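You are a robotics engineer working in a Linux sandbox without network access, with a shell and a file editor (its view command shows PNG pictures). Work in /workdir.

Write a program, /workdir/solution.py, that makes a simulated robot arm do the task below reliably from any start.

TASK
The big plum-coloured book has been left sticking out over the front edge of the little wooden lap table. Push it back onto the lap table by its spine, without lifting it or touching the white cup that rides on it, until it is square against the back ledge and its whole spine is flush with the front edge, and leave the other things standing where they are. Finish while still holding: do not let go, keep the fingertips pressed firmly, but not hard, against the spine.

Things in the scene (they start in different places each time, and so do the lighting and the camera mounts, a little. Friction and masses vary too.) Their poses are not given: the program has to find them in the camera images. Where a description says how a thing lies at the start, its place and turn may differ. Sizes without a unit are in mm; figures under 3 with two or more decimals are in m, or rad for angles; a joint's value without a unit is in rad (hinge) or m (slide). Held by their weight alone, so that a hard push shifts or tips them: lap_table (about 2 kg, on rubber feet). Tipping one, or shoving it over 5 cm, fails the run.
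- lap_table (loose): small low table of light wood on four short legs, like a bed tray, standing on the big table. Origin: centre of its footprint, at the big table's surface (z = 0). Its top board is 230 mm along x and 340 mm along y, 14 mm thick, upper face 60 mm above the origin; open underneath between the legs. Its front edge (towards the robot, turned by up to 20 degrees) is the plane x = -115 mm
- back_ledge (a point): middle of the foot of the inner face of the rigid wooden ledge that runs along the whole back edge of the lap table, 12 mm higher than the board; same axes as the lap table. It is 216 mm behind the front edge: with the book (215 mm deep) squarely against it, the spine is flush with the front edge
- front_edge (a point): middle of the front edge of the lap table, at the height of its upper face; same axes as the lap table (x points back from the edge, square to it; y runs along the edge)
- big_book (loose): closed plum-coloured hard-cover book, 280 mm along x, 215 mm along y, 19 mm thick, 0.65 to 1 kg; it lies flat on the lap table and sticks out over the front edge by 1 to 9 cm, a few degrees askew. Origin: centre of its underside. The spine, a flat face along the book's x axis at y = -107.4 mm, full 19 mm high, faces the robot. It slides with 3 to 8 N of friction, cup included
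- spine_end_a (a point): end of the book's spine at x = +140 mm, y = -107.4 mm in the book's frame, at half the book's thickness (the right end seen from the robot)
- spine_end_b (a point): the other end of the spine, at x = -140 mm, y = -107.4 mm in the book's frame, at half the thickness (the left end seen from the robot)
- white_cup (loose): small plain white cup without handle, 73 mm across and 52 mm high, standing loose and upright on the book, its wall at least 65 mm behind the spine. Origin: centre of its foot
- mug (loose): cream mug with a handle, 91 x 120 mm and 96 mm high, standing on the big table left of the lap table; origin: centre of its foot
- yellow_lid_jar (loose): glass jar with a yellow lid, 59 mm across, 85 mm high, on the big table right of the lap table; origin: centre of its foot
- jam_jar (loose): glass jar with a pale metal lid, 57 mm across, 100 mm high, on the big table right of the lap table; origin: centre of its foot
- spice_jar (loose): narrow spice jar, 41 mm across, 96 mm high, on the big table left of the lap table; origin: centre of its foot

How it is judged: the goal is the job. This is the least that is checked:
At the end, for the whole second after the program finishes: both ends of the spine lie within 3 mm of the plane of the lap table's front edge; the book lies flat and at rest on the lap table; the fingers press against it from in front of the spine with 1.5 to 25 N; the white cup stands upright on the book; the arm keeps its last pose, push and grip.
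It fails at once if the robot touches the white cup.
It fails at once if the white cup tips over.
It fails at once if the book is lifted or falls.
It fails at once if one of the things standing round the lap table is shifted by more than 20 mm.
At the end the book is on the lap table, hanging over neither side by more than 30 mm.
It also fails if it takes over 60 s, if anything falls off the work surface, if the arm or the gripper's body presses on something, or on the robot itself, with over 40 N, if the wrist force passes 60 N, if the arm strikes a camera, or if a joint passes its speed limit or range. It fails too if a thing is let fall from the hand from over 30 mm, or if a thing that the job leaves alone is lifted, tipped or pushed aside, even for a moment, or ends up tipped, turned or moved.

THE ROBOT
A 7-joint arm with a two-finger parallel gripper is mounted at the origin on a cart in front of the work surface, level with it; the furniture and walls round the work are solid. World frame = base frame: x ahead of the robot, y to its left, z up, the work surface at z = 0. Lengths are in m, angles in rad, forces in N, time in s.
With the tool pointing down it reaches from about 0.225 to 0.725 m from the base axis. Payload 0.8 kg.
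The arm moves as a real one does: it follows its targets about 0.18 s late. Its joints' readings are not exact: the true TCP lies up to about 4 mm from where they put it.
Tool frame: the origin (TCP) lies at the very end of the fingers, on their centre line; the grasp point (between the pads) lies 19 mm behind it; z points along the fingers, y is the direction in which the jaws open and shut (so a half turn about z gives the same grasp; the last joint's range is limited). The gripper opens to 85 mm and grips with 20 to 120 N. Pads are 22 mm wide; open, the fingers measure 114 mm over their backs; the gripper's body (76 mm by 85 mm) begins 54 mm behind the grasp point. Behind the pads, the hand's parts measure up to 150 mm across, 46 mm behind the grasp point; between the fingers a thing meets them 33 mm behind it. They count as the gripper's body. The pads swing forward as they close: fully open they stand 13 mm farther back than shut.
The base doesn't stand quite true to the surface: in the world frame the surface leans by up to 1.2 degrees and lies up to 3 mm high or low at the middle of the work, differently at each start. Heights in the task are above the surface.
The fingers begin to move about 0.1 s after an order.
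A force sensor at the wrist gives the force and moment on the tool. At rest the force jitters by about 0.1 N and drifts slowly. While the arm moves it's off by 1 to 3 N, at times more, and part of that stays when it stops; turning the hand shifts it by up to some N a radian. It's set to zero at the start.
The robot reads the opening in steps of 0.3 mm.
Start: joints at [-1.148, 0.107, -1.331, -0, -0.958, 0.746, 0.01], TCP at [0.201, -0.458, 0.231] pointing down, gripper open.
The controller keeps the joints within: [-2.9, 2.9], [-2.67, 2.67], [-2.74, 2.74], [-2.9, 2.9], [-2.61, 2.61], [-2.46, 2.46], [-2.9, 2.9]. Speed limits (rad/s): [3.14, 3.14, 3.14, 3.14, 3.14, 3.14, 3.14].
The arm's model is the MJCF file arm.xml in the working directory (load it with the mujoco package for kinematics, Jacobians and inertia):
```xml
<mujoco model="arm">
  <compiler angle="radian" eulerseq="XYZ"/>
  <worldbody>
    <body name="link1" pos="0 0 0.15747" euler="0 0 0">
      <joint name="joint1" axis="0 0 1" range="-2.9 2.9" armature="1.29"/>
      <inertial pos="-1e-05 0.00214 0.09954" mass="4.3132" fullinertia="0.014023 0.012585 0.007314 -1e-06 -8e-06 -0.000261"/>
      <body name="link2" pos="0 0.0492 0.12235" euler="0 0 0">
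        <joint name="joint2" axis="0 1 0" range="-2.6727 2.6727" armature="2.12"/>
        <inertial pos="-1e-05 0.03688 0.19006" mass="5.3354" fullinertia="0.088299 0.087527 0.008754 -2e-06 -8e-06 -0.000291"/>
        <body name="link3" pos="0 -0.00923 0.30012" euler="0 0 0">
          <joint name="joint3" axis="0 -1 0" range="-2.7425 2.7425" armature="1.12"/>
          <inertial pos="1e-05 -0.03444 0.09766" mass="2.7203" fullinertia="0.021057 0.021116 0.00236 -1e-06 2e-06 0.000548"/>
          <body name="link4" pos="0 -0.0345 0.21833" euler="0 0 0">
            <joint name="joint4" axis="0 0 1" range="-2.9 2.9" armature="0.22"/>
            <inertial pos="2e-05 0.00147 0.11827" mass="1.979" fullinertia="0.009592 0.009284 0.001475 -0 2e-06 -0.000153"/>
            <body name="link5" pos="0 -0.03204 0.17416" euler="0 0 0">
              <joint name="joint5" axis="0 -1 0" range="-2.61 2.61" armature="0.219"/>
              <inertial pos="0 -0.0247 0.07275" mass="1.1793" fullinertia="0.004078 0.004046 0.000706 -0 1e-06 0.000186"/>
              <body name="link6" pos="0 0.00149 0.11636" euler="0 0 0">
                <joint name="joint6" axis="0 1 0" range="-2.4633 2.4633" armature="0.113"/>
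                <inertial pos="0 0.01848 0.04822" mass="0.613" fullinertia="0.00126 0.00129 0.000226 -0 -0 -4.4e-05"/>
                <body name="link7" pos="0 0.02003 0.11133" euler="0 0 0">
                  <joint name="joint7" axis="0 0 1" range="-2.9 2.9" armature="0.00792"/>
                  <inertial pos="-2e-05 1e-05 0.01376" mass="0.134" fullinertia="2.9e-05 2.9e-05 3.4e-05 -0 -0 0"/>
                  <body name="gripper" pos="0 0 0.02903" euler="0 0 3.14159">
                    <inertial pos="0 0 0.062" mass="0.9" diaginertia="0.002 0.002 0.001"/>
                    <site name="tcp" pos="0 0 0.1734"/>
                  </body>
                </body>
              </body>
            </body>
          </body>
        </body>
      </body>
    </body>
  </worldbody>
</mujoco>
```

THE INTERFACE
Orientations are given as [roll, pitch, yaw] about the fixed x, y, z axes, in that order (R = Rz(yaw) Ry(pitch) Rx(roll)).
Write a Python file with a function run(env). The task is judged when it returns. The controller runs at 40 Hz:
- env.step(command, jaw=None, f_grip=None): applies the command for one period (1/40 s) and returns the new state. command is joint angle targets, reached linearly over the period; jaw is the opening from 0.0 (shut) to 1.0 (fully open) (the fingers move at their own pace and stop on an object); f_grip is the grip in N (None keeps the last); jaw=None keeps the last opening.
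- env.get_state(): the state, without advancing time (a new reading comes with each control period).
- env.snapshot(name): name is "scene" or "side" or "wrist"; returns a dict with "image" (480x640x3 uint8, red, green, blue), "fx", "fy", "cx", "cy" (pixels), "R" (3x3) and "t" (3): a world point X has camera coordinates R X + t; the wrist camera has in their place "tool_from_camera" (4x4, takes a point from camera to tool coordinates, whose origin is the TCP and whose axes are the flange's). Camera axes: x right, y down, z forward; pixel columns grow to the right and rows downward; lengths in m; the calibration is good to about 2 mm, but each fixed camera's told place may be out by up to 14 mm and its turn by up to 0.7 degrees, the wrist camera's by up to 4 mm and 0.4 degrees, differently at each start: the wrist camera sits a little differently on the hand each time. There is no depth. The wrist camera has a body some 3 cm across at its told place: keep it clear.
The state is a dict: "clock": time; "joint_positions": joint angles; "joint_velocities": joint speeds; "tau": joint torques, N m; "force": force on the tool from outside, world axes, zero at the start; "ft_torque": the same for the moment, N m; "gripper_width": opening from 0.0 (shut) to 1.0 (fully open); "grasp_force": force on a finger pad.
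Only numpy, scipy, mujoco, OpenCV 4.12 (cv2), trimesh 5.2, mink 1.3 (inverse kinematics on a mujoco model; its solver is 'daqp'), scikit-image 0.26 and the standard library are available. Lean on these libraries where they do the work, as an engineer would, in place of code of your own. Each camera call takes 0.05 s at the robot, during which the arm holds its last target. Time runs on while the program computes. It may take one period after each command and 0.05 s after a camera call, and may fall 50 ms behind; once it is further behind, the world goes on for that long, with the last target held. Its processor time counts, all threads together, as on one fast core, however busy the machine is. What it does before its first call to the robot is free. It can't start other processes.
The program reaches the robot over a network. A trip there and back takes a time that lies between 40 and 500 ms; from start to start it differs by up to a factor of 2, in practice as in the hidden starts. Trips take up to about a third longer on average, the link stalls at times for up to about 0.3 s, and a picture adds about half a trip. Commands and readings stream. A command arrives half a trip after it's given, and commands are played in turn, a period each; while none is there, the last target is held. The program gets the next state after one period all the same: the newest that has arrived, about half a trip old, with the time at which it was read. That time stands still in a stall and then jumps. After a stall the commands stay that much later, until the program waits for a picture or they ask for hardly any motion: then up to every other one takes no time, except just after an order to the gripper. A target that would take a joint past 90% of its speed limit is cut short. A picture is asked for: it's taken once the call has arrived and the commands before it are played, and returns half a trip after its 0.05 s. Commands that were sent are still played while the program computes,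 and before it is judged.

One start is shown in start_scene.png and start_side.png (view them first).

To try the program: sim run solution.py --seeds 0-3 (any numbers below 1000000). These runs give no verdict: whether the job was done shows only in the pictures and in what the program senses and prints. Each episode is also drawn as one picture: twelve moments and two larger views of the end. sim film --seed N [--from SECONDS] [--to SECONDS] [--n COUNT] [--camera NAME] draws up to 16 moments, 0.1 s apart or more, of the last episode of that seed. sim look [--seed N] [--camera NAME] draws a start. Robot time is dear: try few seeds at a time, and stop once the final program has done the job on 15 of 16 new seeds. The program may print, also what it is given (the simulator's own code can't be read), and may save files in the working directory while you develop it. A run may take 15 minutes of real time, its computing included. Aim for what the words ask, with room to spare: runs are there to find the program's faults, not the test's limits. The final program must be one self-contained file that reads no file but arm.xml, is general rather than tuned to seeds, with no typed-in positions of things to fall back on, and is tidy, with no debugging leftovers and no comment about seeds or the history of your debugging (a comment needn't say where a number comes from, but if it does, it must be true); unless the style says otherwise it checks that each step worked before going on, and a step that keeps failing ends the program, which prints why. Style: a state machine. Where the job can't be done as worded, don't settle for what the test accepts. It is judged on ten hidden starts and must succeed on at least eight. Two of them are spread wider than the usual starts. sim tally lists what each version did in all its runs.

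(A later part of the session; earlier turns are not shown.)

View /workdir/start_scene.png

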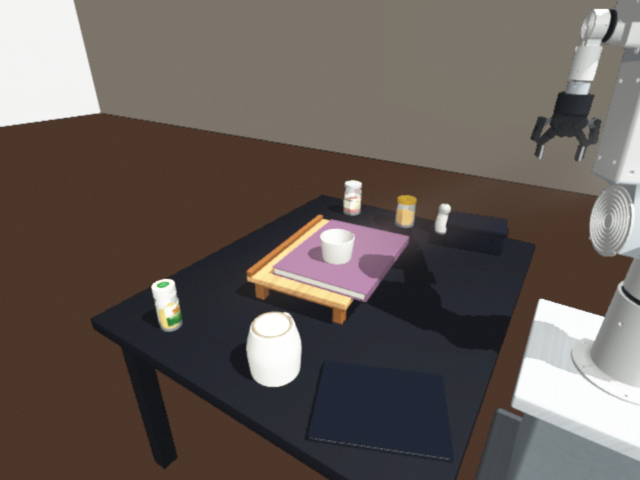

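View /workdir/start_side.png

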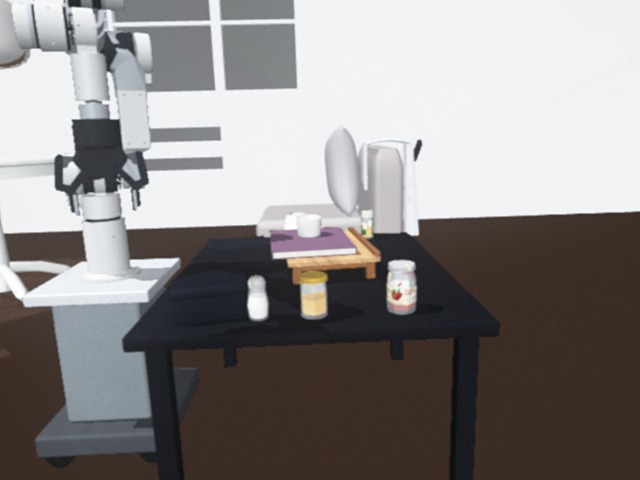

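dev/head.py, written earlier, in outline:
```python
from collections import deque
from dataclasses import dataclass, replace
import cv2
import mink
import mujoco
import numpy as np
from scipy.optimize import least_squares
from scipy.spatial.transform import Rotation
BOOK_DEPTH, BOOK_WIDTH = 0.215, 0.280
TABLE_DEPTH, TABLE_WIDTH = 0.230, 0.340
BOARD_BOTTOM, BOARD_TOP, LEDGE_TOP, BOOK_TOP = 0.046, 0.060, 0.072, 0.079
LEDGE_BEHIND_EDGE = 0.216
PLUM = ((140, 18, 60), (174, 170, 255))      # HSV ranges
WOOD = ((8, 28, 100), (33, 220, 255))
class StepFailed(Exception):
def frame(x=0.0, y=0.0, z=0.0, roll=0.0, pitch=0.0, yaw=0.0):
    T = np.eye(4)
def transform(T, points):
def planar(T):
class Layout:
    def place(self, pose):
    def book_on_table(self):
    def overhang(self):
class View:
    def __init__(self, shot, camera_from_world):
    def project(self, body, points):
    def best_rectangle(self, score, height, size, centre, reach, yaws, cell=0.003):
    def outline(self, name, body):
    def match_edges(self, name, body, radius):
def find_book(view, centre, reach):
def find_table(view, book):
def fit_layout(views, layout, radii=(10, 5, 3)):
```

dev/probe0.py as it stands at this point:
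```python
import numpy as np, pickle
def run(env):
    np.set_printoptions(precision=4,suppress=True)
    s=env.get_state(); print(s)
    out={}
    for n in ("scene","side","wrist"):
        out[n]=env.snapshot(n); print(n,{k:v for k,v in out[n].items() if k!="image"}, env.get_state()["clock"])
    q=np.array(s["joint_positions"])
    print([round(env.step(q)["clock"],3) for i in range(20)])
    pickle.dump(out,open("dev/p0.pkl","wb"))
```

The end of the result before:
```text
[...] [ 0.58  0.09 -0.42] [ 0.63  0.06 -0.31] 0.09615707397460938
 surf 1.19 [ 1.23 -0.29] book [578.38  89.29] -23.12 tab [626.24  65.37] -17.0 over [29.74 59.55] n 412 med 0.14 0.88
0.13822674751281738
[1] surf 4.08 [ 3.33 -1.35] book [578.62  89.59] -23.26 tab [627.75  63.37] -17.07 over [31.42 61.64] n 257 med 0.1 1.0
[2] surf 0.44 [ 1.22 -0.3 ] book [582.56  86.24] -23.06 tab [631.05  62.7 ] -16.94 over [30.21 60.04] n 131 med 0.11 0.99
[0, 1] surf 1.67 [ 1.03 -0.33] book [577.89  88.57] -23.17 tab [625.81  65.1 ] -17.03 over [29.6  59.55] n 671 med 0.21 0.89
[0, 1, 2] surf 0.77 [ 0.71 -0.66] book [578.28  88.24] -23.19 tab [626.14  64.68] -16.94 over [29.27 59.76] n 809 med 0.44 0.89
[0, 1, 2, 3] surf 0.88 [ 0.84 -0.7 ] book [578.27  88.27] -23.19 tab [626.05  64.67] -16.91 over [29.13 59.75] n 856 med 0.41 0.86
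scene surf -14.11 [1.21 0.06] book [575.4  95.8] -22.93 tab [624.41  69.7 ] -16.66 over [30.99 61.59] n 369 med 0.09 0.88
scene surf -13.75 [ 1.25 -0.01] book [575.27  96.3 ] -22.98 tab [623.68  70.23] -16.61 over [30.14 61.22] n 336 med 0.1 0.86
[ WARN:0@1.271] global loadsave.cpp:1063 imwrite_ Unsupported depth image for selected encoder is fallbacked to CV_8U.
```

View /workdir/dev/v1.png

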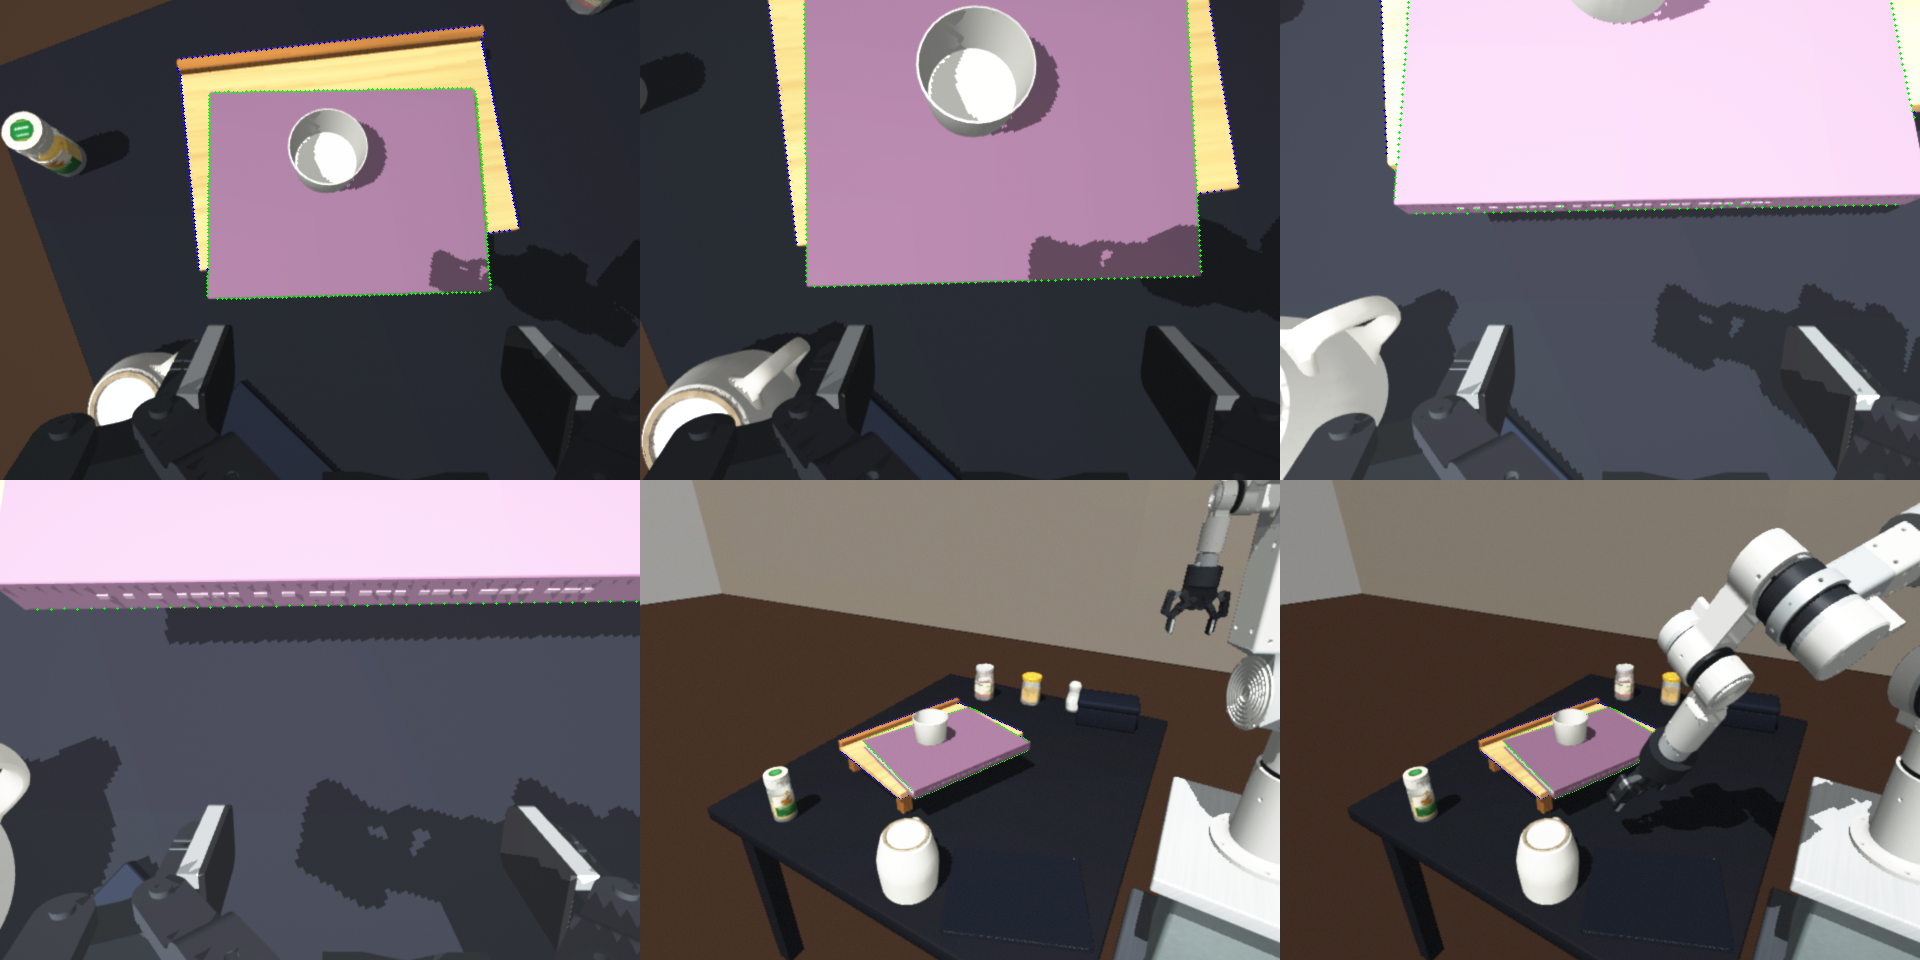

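```bash
cd /workdir; cat > dev/arm.py <<'E'


# ------------------------------------------------------------------------------------------- arm

RATE = 40
PAD_WIDTH, OPEN_PAD_SETBACK, FINGER_OFFSET = 0.022, 0.013, 0.046
TILT = np.radians(30)
# The hand frame lies between the leading corners of the open fingertips, with x along the push and
# z up. The tool leans back from it, away from the cup, and only those corners meet the spine.
HAND_FROM_TOOL = frame(roll=np.pi, pitch=-TILT) @ frame(x=-PAD_WIDTH / 2, z=OPEN_PAD_SETBACK)
TOOL_FROM_HAND = np.linalg.inv(HAND_FROM_TOOL)
ELBOW_UP = np.array([0, -0.2, -1.6, 0, -0.95, 0.45, 0])


def smooth_steps(duration):
    """Progress from 0 to 1, one value a period, starting and ending at rest."""
    s = np.linspace(0, 1, max(int(duration * RATE), 4) + 1)[1:]
    return s ** 3 * (10 - 15 * s + 6 * s ** 2)


class Arm:
    """Kinematics, streaming of hand poses, and the wrist force in the hand frame."""

    def __init__(self, env):
        self.env = env
        self.model = mujoco.MjModel.from_xml_path("arm.xml")
        self.config = mink.Configuration(self.model)
        self.reach_task = mink.FrameTask("tcp", "site", position_cost=1.0, orientation_cost=0.3)
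        self.limits = [mink.ConfigurationLimit(self.model)]
        self.state = env.get_state()
        self.target = np.array(self.state["joint_positions"])
        self.readings = deque(maxlen=RATE)
        self.zero = np.zeros(6)

    def tool_pose(self, q):
        self.config.update(q)
        return self.config.get_transform_frame_to_world("tcp", "site").as_matrix()

    def hand_pose(self):
        return self.tool_pose(self.state["joint_positions"]) @ TOOL_FROM_HAND

    def solve(self, hand, q, iterations):
        self.config.update(q)
        self.reach_task.set_target(mink.SE3.from_matrix(hand @ HAND_FROM_TOOL))
        for _ in range(iterations):
            step = mink.solve_ik(self.config, [self.reach_task], 1.0, "daqp", 1e-4, limits=self.limits)
            self.config.integrate_inplace(step, 1.0)
        if np.linalg.norm(self.reach_task.compute_error(self.config)) > 1e-3:
            raise StepFailed("the hand's pose is out of reach")
        return self.config.q.copy()

    def step(self, q):
        self.target = q
        clock = self.state["clock"]
        self.state = self.env.step(q, jaw=1.0)
        if self.state["clock"] > clock:
            self.readings.append(np.r_[self.state["force"], self.state["ft_torque"]])

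    def step_to(self, hand):
        self.step(self.solve(hand, self.target, 2))

    def swing_to(self, hand, speed=0.7):
        """Move through free space, straight in the joints."""
        start, goal = self.target, self.solve(hand, ELBOW_UP, 60)
        for s in smooth_steps(max(np.abs(goal - start).max() / speed, 1.0)):
            self.step(start + s * (goal - start))
        self.settle()

    def settle(self, dwell=0.25):
        """Hold the target until the readings show the arm at rest there."""
        still = 0
        for _ in range(4 * RATE):
            clock = self.state["clock"]
            self.step(self.target)
            if np.abs(self.state["joint_positions"] - self.target).max() > 0.002:
                still = 0
            elif self.state["clock"] > clock:
                still += 1
            if still >= dwell * RATE:
                return
        raise StepFailed("the arm does not come to rest at its target")

    def tare(self):
        self.zero = np.mean(list(self.readings)[-8:], axis=0)

    def wrench(self, count=3):
        """Recent force and moment on the tool, in the hand's axes."""
        world = np.mean(list(self.readings)[-count:], axis=0) - self.zero
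        return world.reshape(2, 3) @ self.hand_pose()[:3, :3]

    def look(self, camera):
        shot = self.env.snapshot(camera)
        if camera == "wrist":
            tool = self.tool_pose(self.state["joint_positions"])
            return View(shot, np.linalg.inv(tool @ shot["tool_from_camera"]))
        return View(shot, np.block([[shot["R"], np.reshape(shot["t"], (3, 1))], [0, 0, 0, 1]]))
E
cat > dev/exp.py <<'E'

import pickle,glob
def run(env):
    np.set_printoptions(precision=2,suppress=True)
    arm=Arm(env); log=[]
    st=arm.step
    def step(q):
        st(q); 
        if arm.readings: log.append((tag,arm.state["clock"],arm.tool_pose(q)@TOOL_FROM_HAND,arm.hand_pose(),arm.wrench(1)))
    arm.step=step; tag="move"
    b=find_book(arm.look("scene"),(.55,0),.3)
    sv=frame(b[0],b[1],yaw=b[2])@frame(x=-.1,z=.39,pitch=np.radians(5))
    arm.swing_to(sv); v=arm.look("wrist"); b=find_book(v,b,.08)
    L,r,_=fit_layout([v],Layout(np.zeros(3),b,find_table(v,b))); print(L,L.overhang()*1e3)
    T=L.place(L.table); x,y,th=planar(L.book_on_table())
    PIV=.075
    px,py=x+PIV*np.cos(th),y+PIV*np.sin(th)
    def hand(px,th): return T@frame(px,py,.07,yaw=th)@frame(x=-PIV-BOOK_DEPTH/2)
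    arm.swing_to(hand(px-.015,th)@frame(z=.05))
    for s in smooth_steps(1.2): arm.step_to(hand(px-.015,th)@frame(z=.05*(1-s)))
    arm.settle(.5); arm.tare(); tag="touch"; p=px-.015; im=[arm.look("wrist").image]
    while arm.wrench()[0,0]>-1.5 and p<px+.008:
        p+=.004/RATE; arm.step_to(hand(p,th))
    off=(np.linalg.inv(hand(px,th))@arm.hand_pose())[0,3]; print("off",off*1e3,(p-px)*1e3)
    goal=-TABLE_DEPTH/2+LEDGE_BEHIND_EDGE-BOOK_DEPTH/2+PIV+off
    tag="push"; p0=p
    for s in smooth_steps((goal-.004-p0)/.012):
        p=p0+s*(goal-.004-p0); arm.step_to(hand(p,th*max(0,1-s/.9)))
    tag="creep"
    while arm.wrench()[0,0]>-11 and p<goal+.006:
        p+=.0008/RATE; arm.step_to(hand(p,0))
    tag="hold"
    for i in range(120): arm.step_to(hand(p,0))
    im.append(arm.look("wrist").image); sc=arm.look("scene"); im.append(sc.image); im.append(arm.look("side").image)
    b=find_book(sc,(.55,0),.3); print("scene",fit_layout([sc],Layout(np.zeros(3),b,find_table(sc,b)),(5,3,2))[0].overhang()*1e3)
    tag="back"
    for s in smooth_steps(2): arm.step_to(hand(p-.02*s,0))
    arm.settle(.5); tag="move"
    arm.swing_to(hand(p-.02,0)@frame(z=.1)); arm.swing_to(sv); v=arm.look("wrist"); b=find_book(v,L.table,.08); im.append(v.image);im.append(v.image)
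    L2,r,_=fit_layout([v],Layout(L.surface,b,L.table)); print(L2,L2.overhang()*1e3)
    pickle.dump((log,hand(goal,0),im),open("dev/e_%d.pkl"%len(glob.glob("dev/e_*")),"wb"))
E
cat dev/head.py dev/arm.py dev/exp.py > dev/exp1.py; sim run dev/exp1.py --seeds 2
cat > dev/d.py <<'E'
import sys,pickle; sys.path.insert(0,"dev")
from head import *
np.set_printoptions(precision=2,suppress=True,linewidth=200,formatter={"float":lambda x:"%7.2f"%x})
log,G,im=pickle.load(open(sys.argv[1],"rb")); Gi=np.linalg.inv(G)
for tag,t,c,m,w in log[::int(sys.argv[2])]:
    if tag!="move": print(tag[:4],"%.2f"%t,(Gi@c)[:1,3]*1e3,(Gi@m)[:3,3]*1e3,"%.2f"%np.degrees(planar(Gi@m)[2]),w[0],w[1])
cv2.imwrite(f"dev/v.png",np.uint8(np.vstack([np.hstack(im[:3]),np.hstack(im[3:])])[:,:,::-1]))
E
python dev/d.py dev/e_0.pkl 6
```

View /workdir/dev/v.png

```text
seed 2: stopped at 27.35 s: the program stopped with an error, or used up its computing time (27.35 s)
  peaks (forces smoothed over 0.04 s; joint_speed as a share of its limit): {'wrist_N': 14.89, 'joint_speed': 0.41}
  printed:
    Traceback (most recent call last):
      File "/workdir/dev/exp1.py", line 308, in run
        b=find_book(sc,(.55,0),.3); print("scene",fit_layout([sc],Layout(np.zeros(3),b,find_table(sc,b)),(5,3,2))[0].overhang()*1e3)
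                                                                                       ~~~~~~~~~~^^^^^^
      File "/workdir/dev/exp1.py", line 158, in find_table
        raise StepFailed("no lap table under the book in the picture")
    program.StepFailed: no lap table under the book in the picture
    Layout(surface=array([-0.  ,  0.02, -0.  ]), book=array([ 0.58,  0.09, -0.4 ]), table=array([ 0.63,  0.06, -0.3 ])) [29.89 59.62]
    off 2.83141385028729 4.699999999999892
seed 2 drawn, picture: /workdir/pics/film_4_2.png
1 run
Traceback (most recent call last):
  File "/workdir/dev/d.py", line 4, in <module>
    log,G,im=pickle.load(open(sys.argv[1],"rb")); Gi=np.linalg.inv(G)
                         ~~~~^^^^^^^^^^^^^^^^^^
FileNotFoundError: [Errno 2] No such file or directory: 'dev/e_0.pkl'
```

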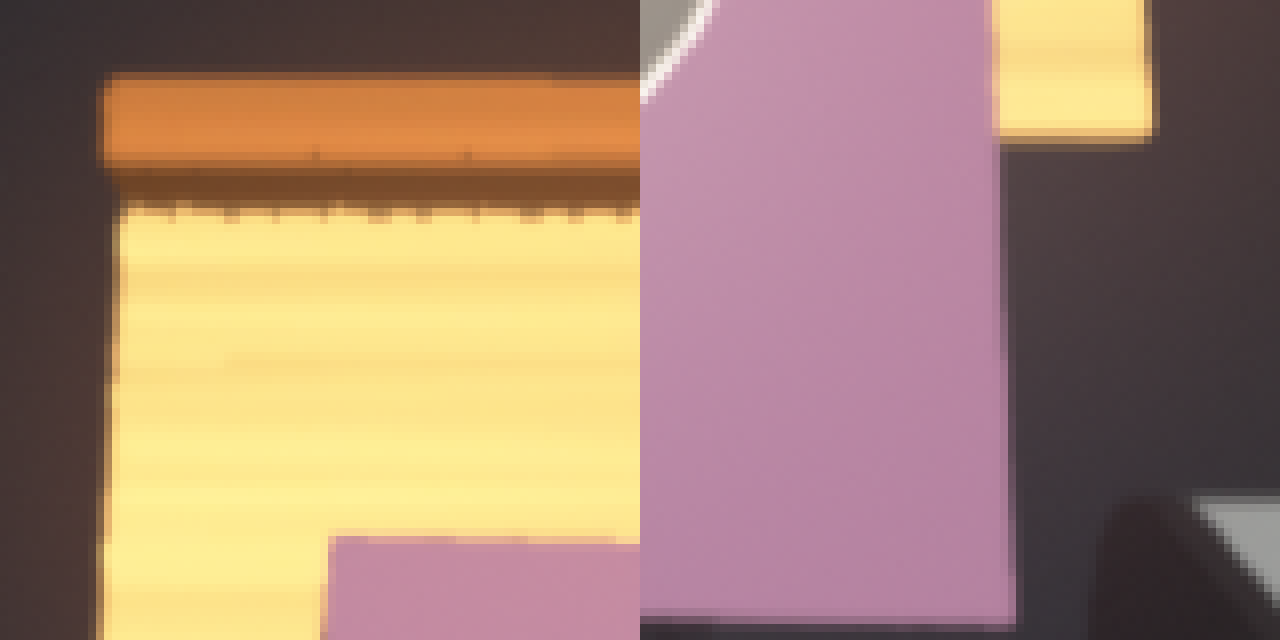

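```bash
cd /workdir; python - <<'E'
s=open("dev/exp.py").read()
s=s.replace('''    b=find_book(arm.look("scene"),(.55,0),.3)''','''    sc=arm.look("scene"); b=find_book(sc,(.55,0),.3); S,_,_=fit_layout([sc],Layout(np.zeros(3),b,find_table(sc,b)),(5,3,2))''')
s=s.replace('''b=find_book(sc,(.55,0),.3); print("scene",fit_layout([sc],Layout(np.zeros(3),b,find_table(sc,b)),(5,3,2))[0].overhang()*1e3)''','''S2=fit_layout([sc],Layout(S.surface,planar(S.place(S.table)@frame(-.0065,py)),S.table),(5,3,2))[0]; print("scene",S2.overhang()*1e3,(S2.table-S.table)*1e3)''')
s=s.replace("precision=2","precision=4")
open("dev/exp.py","w").write(s)
E
cat dev/head.py dev/arm.py dev/exp.py > dev/exp1.py; sim run dev/exp1.py --seeds 2; python dev/d.py dev/e_0.pkl 6
```

View /workdir/dev/v.png

```text
seed 2: ran (34.78 s, 0.05 s of it while the program computed)
  peaks (forces smoothed over 0.04 s; joint_speed as a share of its limit): {'wrist_N': 14.97, 'joint_speed': 0.41}
  printed:
    Layout(surface=array([-0.0008,  0.0198,  0.0003]), book=array([ 0.5783,  0.0886, -0.4045]), table=array([ 0.6263,  0.0647, -0.298 ])) [29.9039 59.6771]
    off 2.783099580796311 4.699999999999892
    scene [-2.6001 -0.9727] [-2.6413  1.7794  1.5312]
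    Layout(surface=array([0.006 , 0.0151, 0.011 ]), book=array([ 0.6212,  0.0647, -0.2996]), table=array([ 0.6264,  0.0648, -0.302 ])) [-2.2106 -2.9015]
seed 2 drawn, picture: /workdir/pics/film_5_2.png
1 run
touc 7.36 [ -63.07] [ -63.57   19.43    0.02] -6.10 [  -0.15   -0.05   -0.01] [   0.00    0.00    0.00]
touc 7.51 [ -62.47] [ -63.60   19.38   -0.14] -6.10 [   0.03   -0.01   -0.19] [   0.01   -0.00   -0.00]
touc 7.66 [ -61.87] [ -63.50   19.45   -0.57] -6.05 [   0.12    0.05    0.02] [   0.03   -0.00    0.00]
touc 7.81 [ -61.27] [ -63.12   18.68   -1.13] -6.07 [  -0.23   -0.22   -0.14] [   0.01   -0.00   -0.00]
touc 7.96 [ -60.67] [ -62.07   18.91   -0.59] -6.08 [  -0.18   -0.21    0.12] [   0.01    0.00   -0.00]
touc 8.11 [ -60.07] [ -61.13   19.14   -0.16] -6.09 [   0.14    0.09    0.25] [  -0.01   -0.01    0.00]
touc 8.26 [ -59.47] [ -60.37   19.23    0.01] -6.09 [  -0.14    0.01   -0.26] [  -0.00   -0.00   -0.01]
touc 8.41 [ -58.87] [ -59.71   19.25    0.11] -6.08 [   0.10   -0.02   -0.08] [   0.00   -0.00    0.01]
touc 8.56 [ -58.27] [ -59.23   19.34    0.05] -6.09 [   0.04   -0.10   -0.32] [   0.02    0.01   -0.00]
touc 8.71 [ -57.67] [ -58.69   19.36    0.02] -6.10 [   0.04   -0.13   -0.39] [   0.01   -0.01    0.00]
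touc 8.86 [ -57.07] [ -58.12   19.38    0.01] -6.10 [  -0.06   -0.20   -0.09] [  -0.00   -0.00   -0.01]
touc 9.01 [ -56.47] [ -57.54   19.39   -0.01] -6.10 [  -0.23   -0.06   -0.12] [   0.01    0.01    0.00]
touc 9.16 [ -55.87] [ -56.95   19.39   -0.01] -6.10 [   0.12   -0.24   -0.37] [   0.01    0.01    0.00]
touc 9.31 [ -55.27] [ -56.34   19.40   -0.01] -6.10 [   0.04   -0.07   -0.16] [  -0.00   -0.00   -0.01]
touc 9.46 [ -54.67] [ -55.75   19.40   -0.01] -6.10 [  -0.00   -0.00    0.05] [   0.01   -0.00   -0.01]
touc 9.61 [ -54.07] [ -55.15   19.40   -0.01] -6.10 [  -0.12   -0.21   -0.11] [   0.01    0.00   -0.01]
touc 9.76 [ -53.47] [ -54.55   19.40   -0.01] -6.10 [  -0.19   -0.26   -0.10] [  -0.00   -0.00   -0.02]
touc 9.91 [ -52.87] [ -54.21   19.40   -0.02] -6.10 [  -0.13   -0.25   -0.16] [  -0.00    0.01    0.01]
touc 10.06 [ -52.27] [ -53.72   19.41   -0.00] -6.10 [  -0.09   -0.11    0.09] [   0.00    0.00   -0.01]
touc 10.21 [ -51.67] [ -53.15   19.40   -0.02] -6.10 [  -0.16   -0.20   -0.26] [   0.01   -0.00   -0.00]
touc 10.36 [ -51.07] [ -52.55   19.40   -0.01] -6.10 [   0.09   -0.21   -0.19] [   0.01    0.01    0.00]
touc 10.51 [ -50.47] [ -51.95   19.40   -0.01] -6.10 [  -0.08   -0.07   -0.19] [   0.01   -0.00   -0.00]
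touc 10.65 [ -49.87] [ -51.38   19.39   -0.01] -6.10 [   0.02   -0.01   -0.35] [   0.01   -0.00    0.00]
touc 10.81 [ -49.27] [ -50.75   19.39   -0.02] -6.10 [  -0.10    0.05   -0.17] [   0.00   -0.01   -0.01]
touc 10.95 [ -48.67] [ -50.18   19.40   -0.02] -6.10 [   0.05   -0.21   -0.13] [  -0.00   -0.01    0.01]
touc 11.10 [ -48.07] [ -49.58   19.40   -0.02] -6.10 [  -0.23   -0.13   -0.15] [   0.01   -0.01    0.01]
touc 11.25 [ -47.47] [ -48.99   19.40   -0.01] -6.10 [  -0.29   -0.11   -0.22] [   0.01   -0.01   -0.00]
touc 11.41 [ -46.87] [ -48.35   19.39   -0.01] -6.10 [  -0.07   -0.15    0.09] [   0.00    0.00    0.00]
touc 11.56 [ -46.27] [ -47.75   19.40   -0.01] -6.10 [  -0.07   -0.12   -0.14] [   0.01    0.00    0.00]
touc 11.71 [ -45.67] [ -47.15   19.39   -0.02] -6.10 [  -0.07   -0.08   -0.13] [   0.00   -0.01    0.01]
touc 11.85 [ -45.07] [ -46.58   19.40   -0.01] -6.10 [   0.15   -0.15    0.08] [   0.01    0.00    0.00]
touc 12.00 [ -44.47] [ -46.04   19.38   -0.04] -6.10 [  -0.27   -0.11    0.19] [   0.00    0.05    0.01]
touc 12.15 [ -43.87] [ -45.77   19.40   -0.14] -6.08 [  -2.03   -0.27    1.10] [   0.01    0.19    0.06]
push 12.30 [ -43.84] [ -45.57   19.40   -0.22] -6.07 [  -4.72   -0.91    2.80] [  -0.02    0.44    0.08]
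push 12.46 [ -43.64] [ -44.81   19.72   -0.21] -6.11 [  -4.59   -0.48    2.51] [  -0.01    0.48    0.06]
push 12.61 [ -43.15] [ -44.33   19.77   -0.20] -6.11 [  -4.90   -0.34    2.19] [   0.01    0.50    0.05]
push 12.76 [ -42.27] [ -43.82   19.68   -0.16] -6.06 [  -4.73    0.17    2.14] [   0.05    0.53    0.03]
push 12.91 [ -40.97] [ -42.96   19.29   -0.11] -5.94 [  -4.63    0.63    1.15] [   0.09    0.53    0.05]
push 13.06 [ -39.24] [ -41.67   18.51   -0.05] -5.76 [  -3.88    0.63    0.65] [   0.14    0.53    0.06]
push 13.21 [ -37.08] [ -40.27   17.74   -0.07] -5.54 [  -4.35    0.38    0.89] [   0.13    0.55    0.03]
push 13.36 [ -34.54] [ -38.42   16.69    0.04] -5.24 [  -3.84    0.62   -0.27] [   0.11    0.58    0.03]
push 13.51 [ -31.69] [ -36.31   15.34    0.05] -4.84 [  -3.99    0.84    0.41] [   0.11    0.56    0.02]
push 13.66 [ -28.59] [ -33.80   13.79    0.07] -4.39 [  -3.83    0.62    0.52] [   0.10    0.55    0.03]
push 13.81 [ -25.35] [ -30.94   12.15    0.09] -3.89 [  -4.09    0.38    0.80] [   0.08    0.54    0.01]
push 13.96 [ -22.05] [ -27.83   10.45    0.11] -3.35 [  -4.43    0.89    1.21] [   0.08    0.52   -0.01]
push 14.11 [ -18.81] [ -24.57    8.72    0.13] -2.79 [  -3.69    0.66    1.43] [   0.07    0.52    0.00]
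push 14.25 [ -15.71] [ -21.49    7.09    0.14] -2.26 [  -4.63    0.68    1.68] [   0.07    0.50   -0.00]
push 14.41 [ -12.87] [ -18.16    5.29    0.15] -1.67 [  -4.43    0.54    2.22] [   0.07    0.48    0.01]
push 14.56 [ -10.35] [ -15.24    3.65    0.17] -1.15 [  -5.17    1.11    2.45] [   0.08    0.44    0.03]
push 14.71 [  -8.23] [ -12.61    2.11    0.16] -0.67 [  -4.96    1.40    3.35] [   0.11    0.41    0.04]
push 14.86 [  -6.56] [ -10.13    0.82    0.18] -0.27 [  -5.36    1.18    3.57] [   0.10    0.41    0.05]
push 15.01 [  -5.34] [  -8.13   -0.10    0.19] -0.03 [  -5.73    0.75    4.17] [   0.09    0.41    0.08]
push 15.15 [  -4.55] [  -6.66   -0.44    0.19] 0.03 [  -5.96    0.73    4.54] [   0.09    0.41    0.08]
push 15.31 [  -4.15] [  -5.46   -0.57    0.20] 0.04 [  -5.91    0.45    4.68] [   0.08    0.41    0.06]
push 15.46 [  -4.01] [  -4.74   -0.62    0.20] 0.04 [  -5.95    0.47    4.69] [   0.07    0.41    0.06]
cree 15.60 [  -3.96] [  -4.39   -0.64    0.20] 0.04 [  -6.13    0.32    4.82] [   0.06    0.43    0.06]
cree 15.76 [  -3.84] [  -4.25   -0.65    0.20] 0.04 [  -6.06    0.52    4.87] [   0.06    0.41    0.07]
cree 15.91 [  -3.72] [  -4.16   -0.65    0.20] 0.04 [  -6.03    0.56    4.83] [   0.05    0.41    0.06]
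cree 16.06 [  -3.60] [  -4.04   -0.65    0.20] 0.04 [  -6.08    0.49    4.92] [   0.06    0.42    0.06]
cree 16.21 [  -3.48] [  -3.92   -0.66    0.20] 0.04 [  -5.93    0.40    4.80] [   0.07    0.42    0.06]
cree 16.36 [  -3.36] [  -3.80   -0.66    0.20] 0.04 [  -6.00    0.41    4.82] [   0.06    0.41    0.07]
cree 16.50 [  -3.24] [  -3.69   -0.67    0.20] 0.04 [  -5.84    0.34    4.78] [   0.06    0.41    0.06]
cree 16.66 [  -3.12] [  -3.56   -0.67    0.21] 0.04 [  -5.88    0.50    4.78] [   0.06    0.42    0.06]
cree 16.79 [  -3.00] [  -3.45   -0.67    0.20] 0.04 [  -5.92    0.27    4.74] [   0.06    0.40    0.07]
cree 16.96 [  -2.88] [  -3.32   -0.68    0.20] 0.04 [  -6.06    0.34    4.78] [   0.06    0.41    0.04]
cree 17.11 [  -2.76] [  -3.26   -0.68    0.21] 0.04 [  -6.07    0.29    4.69] [   0.05    0.42    0.05]
cree 17.25 [  -2.64] [  -3.11   -0.69    0.21] 0.04 [  -5.99    0.33    4.69] [   0.06    0.42    0.05]
cree 17.41 [  -2.52] [  -2.96   -0.69    0.21] 0.04 [  -6.13    0.39    4.66] [   0.05    0.42    0.05]
cree 17.56 [  -2.40] [  -2.84   -0.70    0.20] 0.04 [  -5.99    0.30    4.83] [   0.06    0.41    0.05]
cree 17.71 [  -2.28] [  -2.72   -0.70    0.21] 0.04 [  -5.84    0.01    4.65] [   0.05    0.41    0.07]
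cree 17.86 [  -2.16] [  -2.59   -0.71    0.21] 0.04 [  -6.12    0.23    4.81] [   0.05    0.40    0.06]
cree 18.01 [  -2.04] [  -2.47   -0.71    0.21] 0.04 [  -6.11    0.17    4.82] [   0.05    0.40    0.05]
cree 18.16 [  -1.92] [  -2.35   -0.70    0.21] 0.04 [  -5.85    0.24    4.84] [   0.05    0.41    0.06]
cree 18.30 [  -1.80] [  -2.24   -0.71    0.21] 0.04 [  -6.05    0.33    4.95] [   0.05    0.41    0.06]
cree 18.46 [  -1.68] [  -2.11   -0.71    0.21] 0.04 [  -5.97    0.29    4.96] [   0.06    0.40    0.06]
cree 18.60 [  -1.56] [  -2.00   -0.72    0.21] 0.04 [  -6.04    0.33    4.68] [   0.06    0.42    0.05]
cree 18.76 [  -1.44] [  -1.87   -0.72    0.22] 0.04 [  -6.24    0.30    4.94] [   0.05    0.42    0.07]
cree 18.91 [  -1.32] [  -1.75   -0.73    0.21] 0.04 [  -6.00    0.23    4.79] [   0.05    0.40    0.05]
cree 18.97 [  -1.20] [  -1.70   -0.72    0.22] 0.04 [  -6.07    0.47    4.83] [   0.05    0.40    0.04]
cree 19.21 [  -1.08] [  -1.53   -0.72    0.22] 0.04 [  -6.20    0.42    4.91] [   0.05    0.41    0.06]
cree 19.36 [  -0.96] [  -1.46   -0.72    0.22] 0.04 [  -6.14    0.33    4.73] [   0.05    0.41    0.06]
cree 19.50 [  -0.84] [  -1.29   -0.73    0.22] 0.03 [  -5.98    0.31    4.74] [   0.05    0.40    0.06]
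cree 19.66 [  -0.72] [  -1.14   -0.73    0.22] 0.04 [  -6.03    0.32    4.81] [   0.05    0.40    0.06]
cree 19.81 [  -0.60] [  -1.02   -0.73    0.22] 0.04 [  -6.19    0.34    4.79] [   0.05    0.41    0.04]
cree 19.96 [  -0.48] [  -0.90   -0.74    0.22] 0.03 [  -6.11    0.40    4.81] [   0.05    0.40    0.05]
cree 20.11 [  -0.36] [  -0.78   -0.74    0.22] 0.03 [  -6.14    0.25    4.70] [   0.06    0.41    0.06]
cree 20.26 [  -0.24] [  -0.66   -0.74    0.22] 0.03 [  -6.15    0.15    4.92] [   0.05    0.40    0.04]
cree 20.41 [  -0.12] [  -0.54   -0.75    0.22] 0.03 [  -6.06    0.21    4.73] [   0.04    0.41    0.04]
cree 20.56 [  -0.00] [  -0.42   -0.74    0.22] 0.03 [  -6.07    0.24    4.91] [   0.04    0.41    0.05]
cree 20.71 [   0.12] [  -0.30   -0.74    0.23] 0.03 [  -6.01    0.29    4.77] [   0.05    0.41    0.05]
cree 20.86 [   0.24] [  -0.18   -0.74    0.22] 0.03 [  -6.17    0.01    4.75] [   0.04    0.41    0.05]
cree 21.01 [   0.36] [  -0.06   -0.75    0.23] 0.03 [  -6.05    0.26    4.92] [   0.04    0.40    0.04]
cree 21.16 [   0.48] [   0.07   -0.75    0.23] 0.03 [  -6.17    0.27    4.70] [   0.06    0.40    0.05]
cree 21.31 [   0.60] [   0.19   -0.75    0.23] 0.03 [  -6.22    0.26    4.85] [   0.04    0.39    0.04]
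cree 21.46 [   0.72] [   0.31   -0.75    0.23] 0.03 [  -6.12    0.17    4.88] [   0.05    0.40    0.05]
cree 21.61 [   0.84] [   0.43   -0.76    0.23] 0.03 [  -6.19    0.18    4.79] [   0.04    0.41    0.04]
cree 21.74 [   0.96] [   0.53   -0.76    0.23] 0.03 [  -6.14    0.14    4.93] [   0.05    0.41    0.05]
cree 21.91 [   1.08] [   0.67   -0.75    0.23] 0.03 [  -6.05    0.04    4.90] [   0.05    0.40    0.05]
cree 22.06 [   1.20] [   0.79   -0.75    0.23] 0.03 [  -5.91    0.04    4.86] [   0.04    0.41    0.05]
cree 22.21 [   1.32] [   0.84   -0.75    0.22] 0.03 [  -6.40    0.11    5.32] [   0.04    0.44    0.05]
cree 22.36 [   1.44] [   0.86   -0.75    0.22] 0.03 [  -6.96    0.00    5.67] [   0.05    0.47    0.04]
cree 22.50 [   1.56] [   0.88   -0.75    0.20] 0.02 [  -7.48   -0.14    5.97] [   0.04    0.51    0.05]
cree 22.66 [   1.68] [   0.96   -0.75    0.20] 0.02 [  -7.67   -0.08    6.13] [   0.05    0.54    0.04]
cree 22.81 [   1.80] [   0.98   -0.76    0.19] 0.02 [  -8.13   -0.16    6.49] [   0.05    0.57    0.04]
cree 22.96 [   1.92] [   1.00   -0.75    0.18] 0.02 [  -8.80   -0.22    6.78] [   0.04    0.59    0.06]
cree 23.10 [   2.04] [   1.02   -0.75    0.17] 0.01 [  -9.08   -0.16    7.31] [   0.04    0.65    0.04]
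cree 23.25 [   2.16] [   1.08   -0.77    0.17] 0.01 [  -9.45   -0.21    7.64] [   0.05    0.69    0.05]
cree 23.40 [   2.28] [   1.09   -0.77    0.16] 0.01 [  -9.91   -0.18    7.93] [   0.03    0.70    0.06]
cree 23.56 [   2.40] [   1.12   -0.76    0.15] 0.01 [ -10.35   -0.51    8.41] [   0.03    0.74    0.05]
cree 23.71 [   2.52] [   1.13   -0.76    0.14] 0.00 [ -11.05   -0.49    8.69] [   0.04    0.78    0.05]
hold 23.86 [   2.60] [   1.19   -0.78    0.13] 0.00 [ -11.40   -0.53    9.06] [   0.05    0.82    0.06]
hold 24.01 [   2.60] [   1.20   -0.78    0.12] 0.00 [ -11.77   -0.53    9.31] [   0.04    0.84    0.05]
hold 24.16 [   2.60] [   1.21   -0.78    0.12] -0.00 [ -11.93   -0.52    9.61] [   0.03    0.86    0.06]
hold 24.31 [   2.60] [   1.21   -0.78    0.12] -0.00 [ -11.90   -0.63    9.40] [   0.03    0.85    0.07]
hold 24.46 [   2.60] [   1.21   -0.78    0.12] -0.00 [ -11.79   -0.46    9.59] [   0.02    0.86    0.04]
hold 24.60 [   2.60] [   1.21   -0.78    0.12] -0.00 [ -11.95   -0.62    9.62] [   0.01    0.86    0.05]
hold 24.76 [   2.60] [   1.21   -0.78    0.12] -0.00 [ -11.95   -0.58    9.58] [   0.03    0.86    0.05]
hold 24.91 [   2.60] [   1.21   -0.78    0.12] -0.00 [ -11.98   -0.48    9.57] [   0.02    0.86    0.05]
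hold 25.04 [   2.60] [   1.21   -0.78    0.12] -0.00 [ -11.90   -0.44    9.60] [   0.03    0.86    0.05]
hold 25.21 [   2.60] [   1.21   -0.78    0.12] -0.00 [ -11.95   -0.64    9.63] [   0.04    0.86    0.06]
hold 25.36 [   2.60] [   1.21   -0.78    0.12] -0.00 [ -11.95   -0.56    9.48] [   0.03    0.86    0.06]
hold 25.51 [   2.60] [   1.21   -0.78    0.12] -0.00 [ -12.00   -0.57    9.61] [   0.02    0.86    0.06]
hold 25.66 [   2.60] [   1.20   -0.78    0.12] -0.00 [ -11.89   -0.58    9.69] [   0.02    0.87    0.05]
hold 25.81 [   2.60] [   1.21   -0.78    0.12] -0.00 [ -11.95   -0.56    9.53] [   0.02    0.85    0.05]
hold 25.96 [   2.60] [   1.21   -0.78    0.12] -0.00 [ -11.90   -0.54    9.57] [   0.04    0.87    0.05]
hold 26.10 [   2.60] [   1.21   -0.78    0.12] -0.00 [ -11.90   -0.62    9.54] [   0.02    0.87    0.06]
hold 26.25 [   2.60] [   1.21   -0.78    0.12] -0.00 [ -11.91   -0.61    9.56] [   0.03    0.87    0.06]
hold 26.41 [   2.60] [   1.21   -0.78    0.12] -0.00 [ -11.90   -0.64    9.60] [   0.03    0.87    0.06]
hold 26.56 [   2.60] [   1.21   -0.78    0.12] -0.00 [ -11.90   -0.62    9.56] [   0.04    0.87    0.06]
hold 26.71 [   2.60] [   1.21   -0.78    0.12] -0.00 [ -11.92   -0.57    9.46] [   0.03    0.86    0.06]
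back 27.43 [   2.60] [   1.21   -0.78    0.12] -0.00 [ -11.89   -0.65    9.45] [   0.04    0.87    0.07]
back 27.57 [   2.43] [   1.21   -0.78    0.12] -0.00 [ -11.88   -0.76    9.53] [   0.03    0.87    0.05]
back 27.73 [   1.79] [   1.20   -0.78    0.12] -0.00 [ -11.98   -0.71    9.60] [   0.02    0.87    0.05]
back 27.88 [   0.53] [   1.21   -0.78    0.12] -0.00 [ -11.87   -0.66    9.57] [   0.02    0.86    0.06]
back 28.02 [  -1.35] [   1.16   -0.76    0.16] -0.03 [ -10.45   -0.80    8.05] [  -0.04    0.77    0.04]
back 28.18 [  -3.75] [   0.89   -0.71    0.27] -0.04 [  -4.16   -1.13    3.38] [  -0.14    0.29   -0.03]
back 28.32 [  -6.46] [  -0.46   -0.13    0.11] -0.03 [  -0.13   -0.42    0.21] [  -0.02   -0.00   -0.00]
back 28.48 [  -9.26] [  -3.63   -0.09    0.01] -0.02 [   0.39    0.32   -0.19] [  -0.03    0.01    0.00]
back 28.62 [ -11.90] [  -5.91    0.21    0.17] 0.02 [   0.27    0.02   -0.37] [  -0.04   -0.01    0.00]
back 28.77 [ -14.14] [  -8.50    0.28    0.15] 0.03 [  -0.07    0.20   -0.17] [  -0.04   -0.01   -0.01]
back 28.93 [ -15.82] [ -11.14    0.34    0.17] 0.03 [  -0.27    0.25   -0.29] [  -0.04   -0.00   -0.00]
back 29.07 [ -16.87] [ -13.38    0.23    0.13] 0.02 [   0.37   -0.29   -0.26] [  -0.03   -0.00   -0.00]
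back 29.23 [ -17.32] [ -15.32    0.14    0.09] 0.01 [   0.09   -0.55    0.13] [  -0.03   -0.00    0.00]
back 29.38 [ -17.40] [ -16.52    0.08    0.06] 0.01 [   0.03    0.10    0.14] [  -0.04    0.00    0.01]
back 29.52 [ -17.40] [ -17.14    0.04    0.03] 0.00 [  -0.11   -0.02   -0.08] [  -0.03    0.00    0.00]
back 29.68 [ -17.40] [ -17.33    0.01    0.01] 0.00 [  -0.18   -0.12   -0.01] [  -0.04   -0.01   -0.00]
back 29.82 [ -17.40] [ -17.37   -0.01    0.00] -0.00 [  -0.17   -0.00    0.03] [  -0.03   -0.00   -0.01]
```

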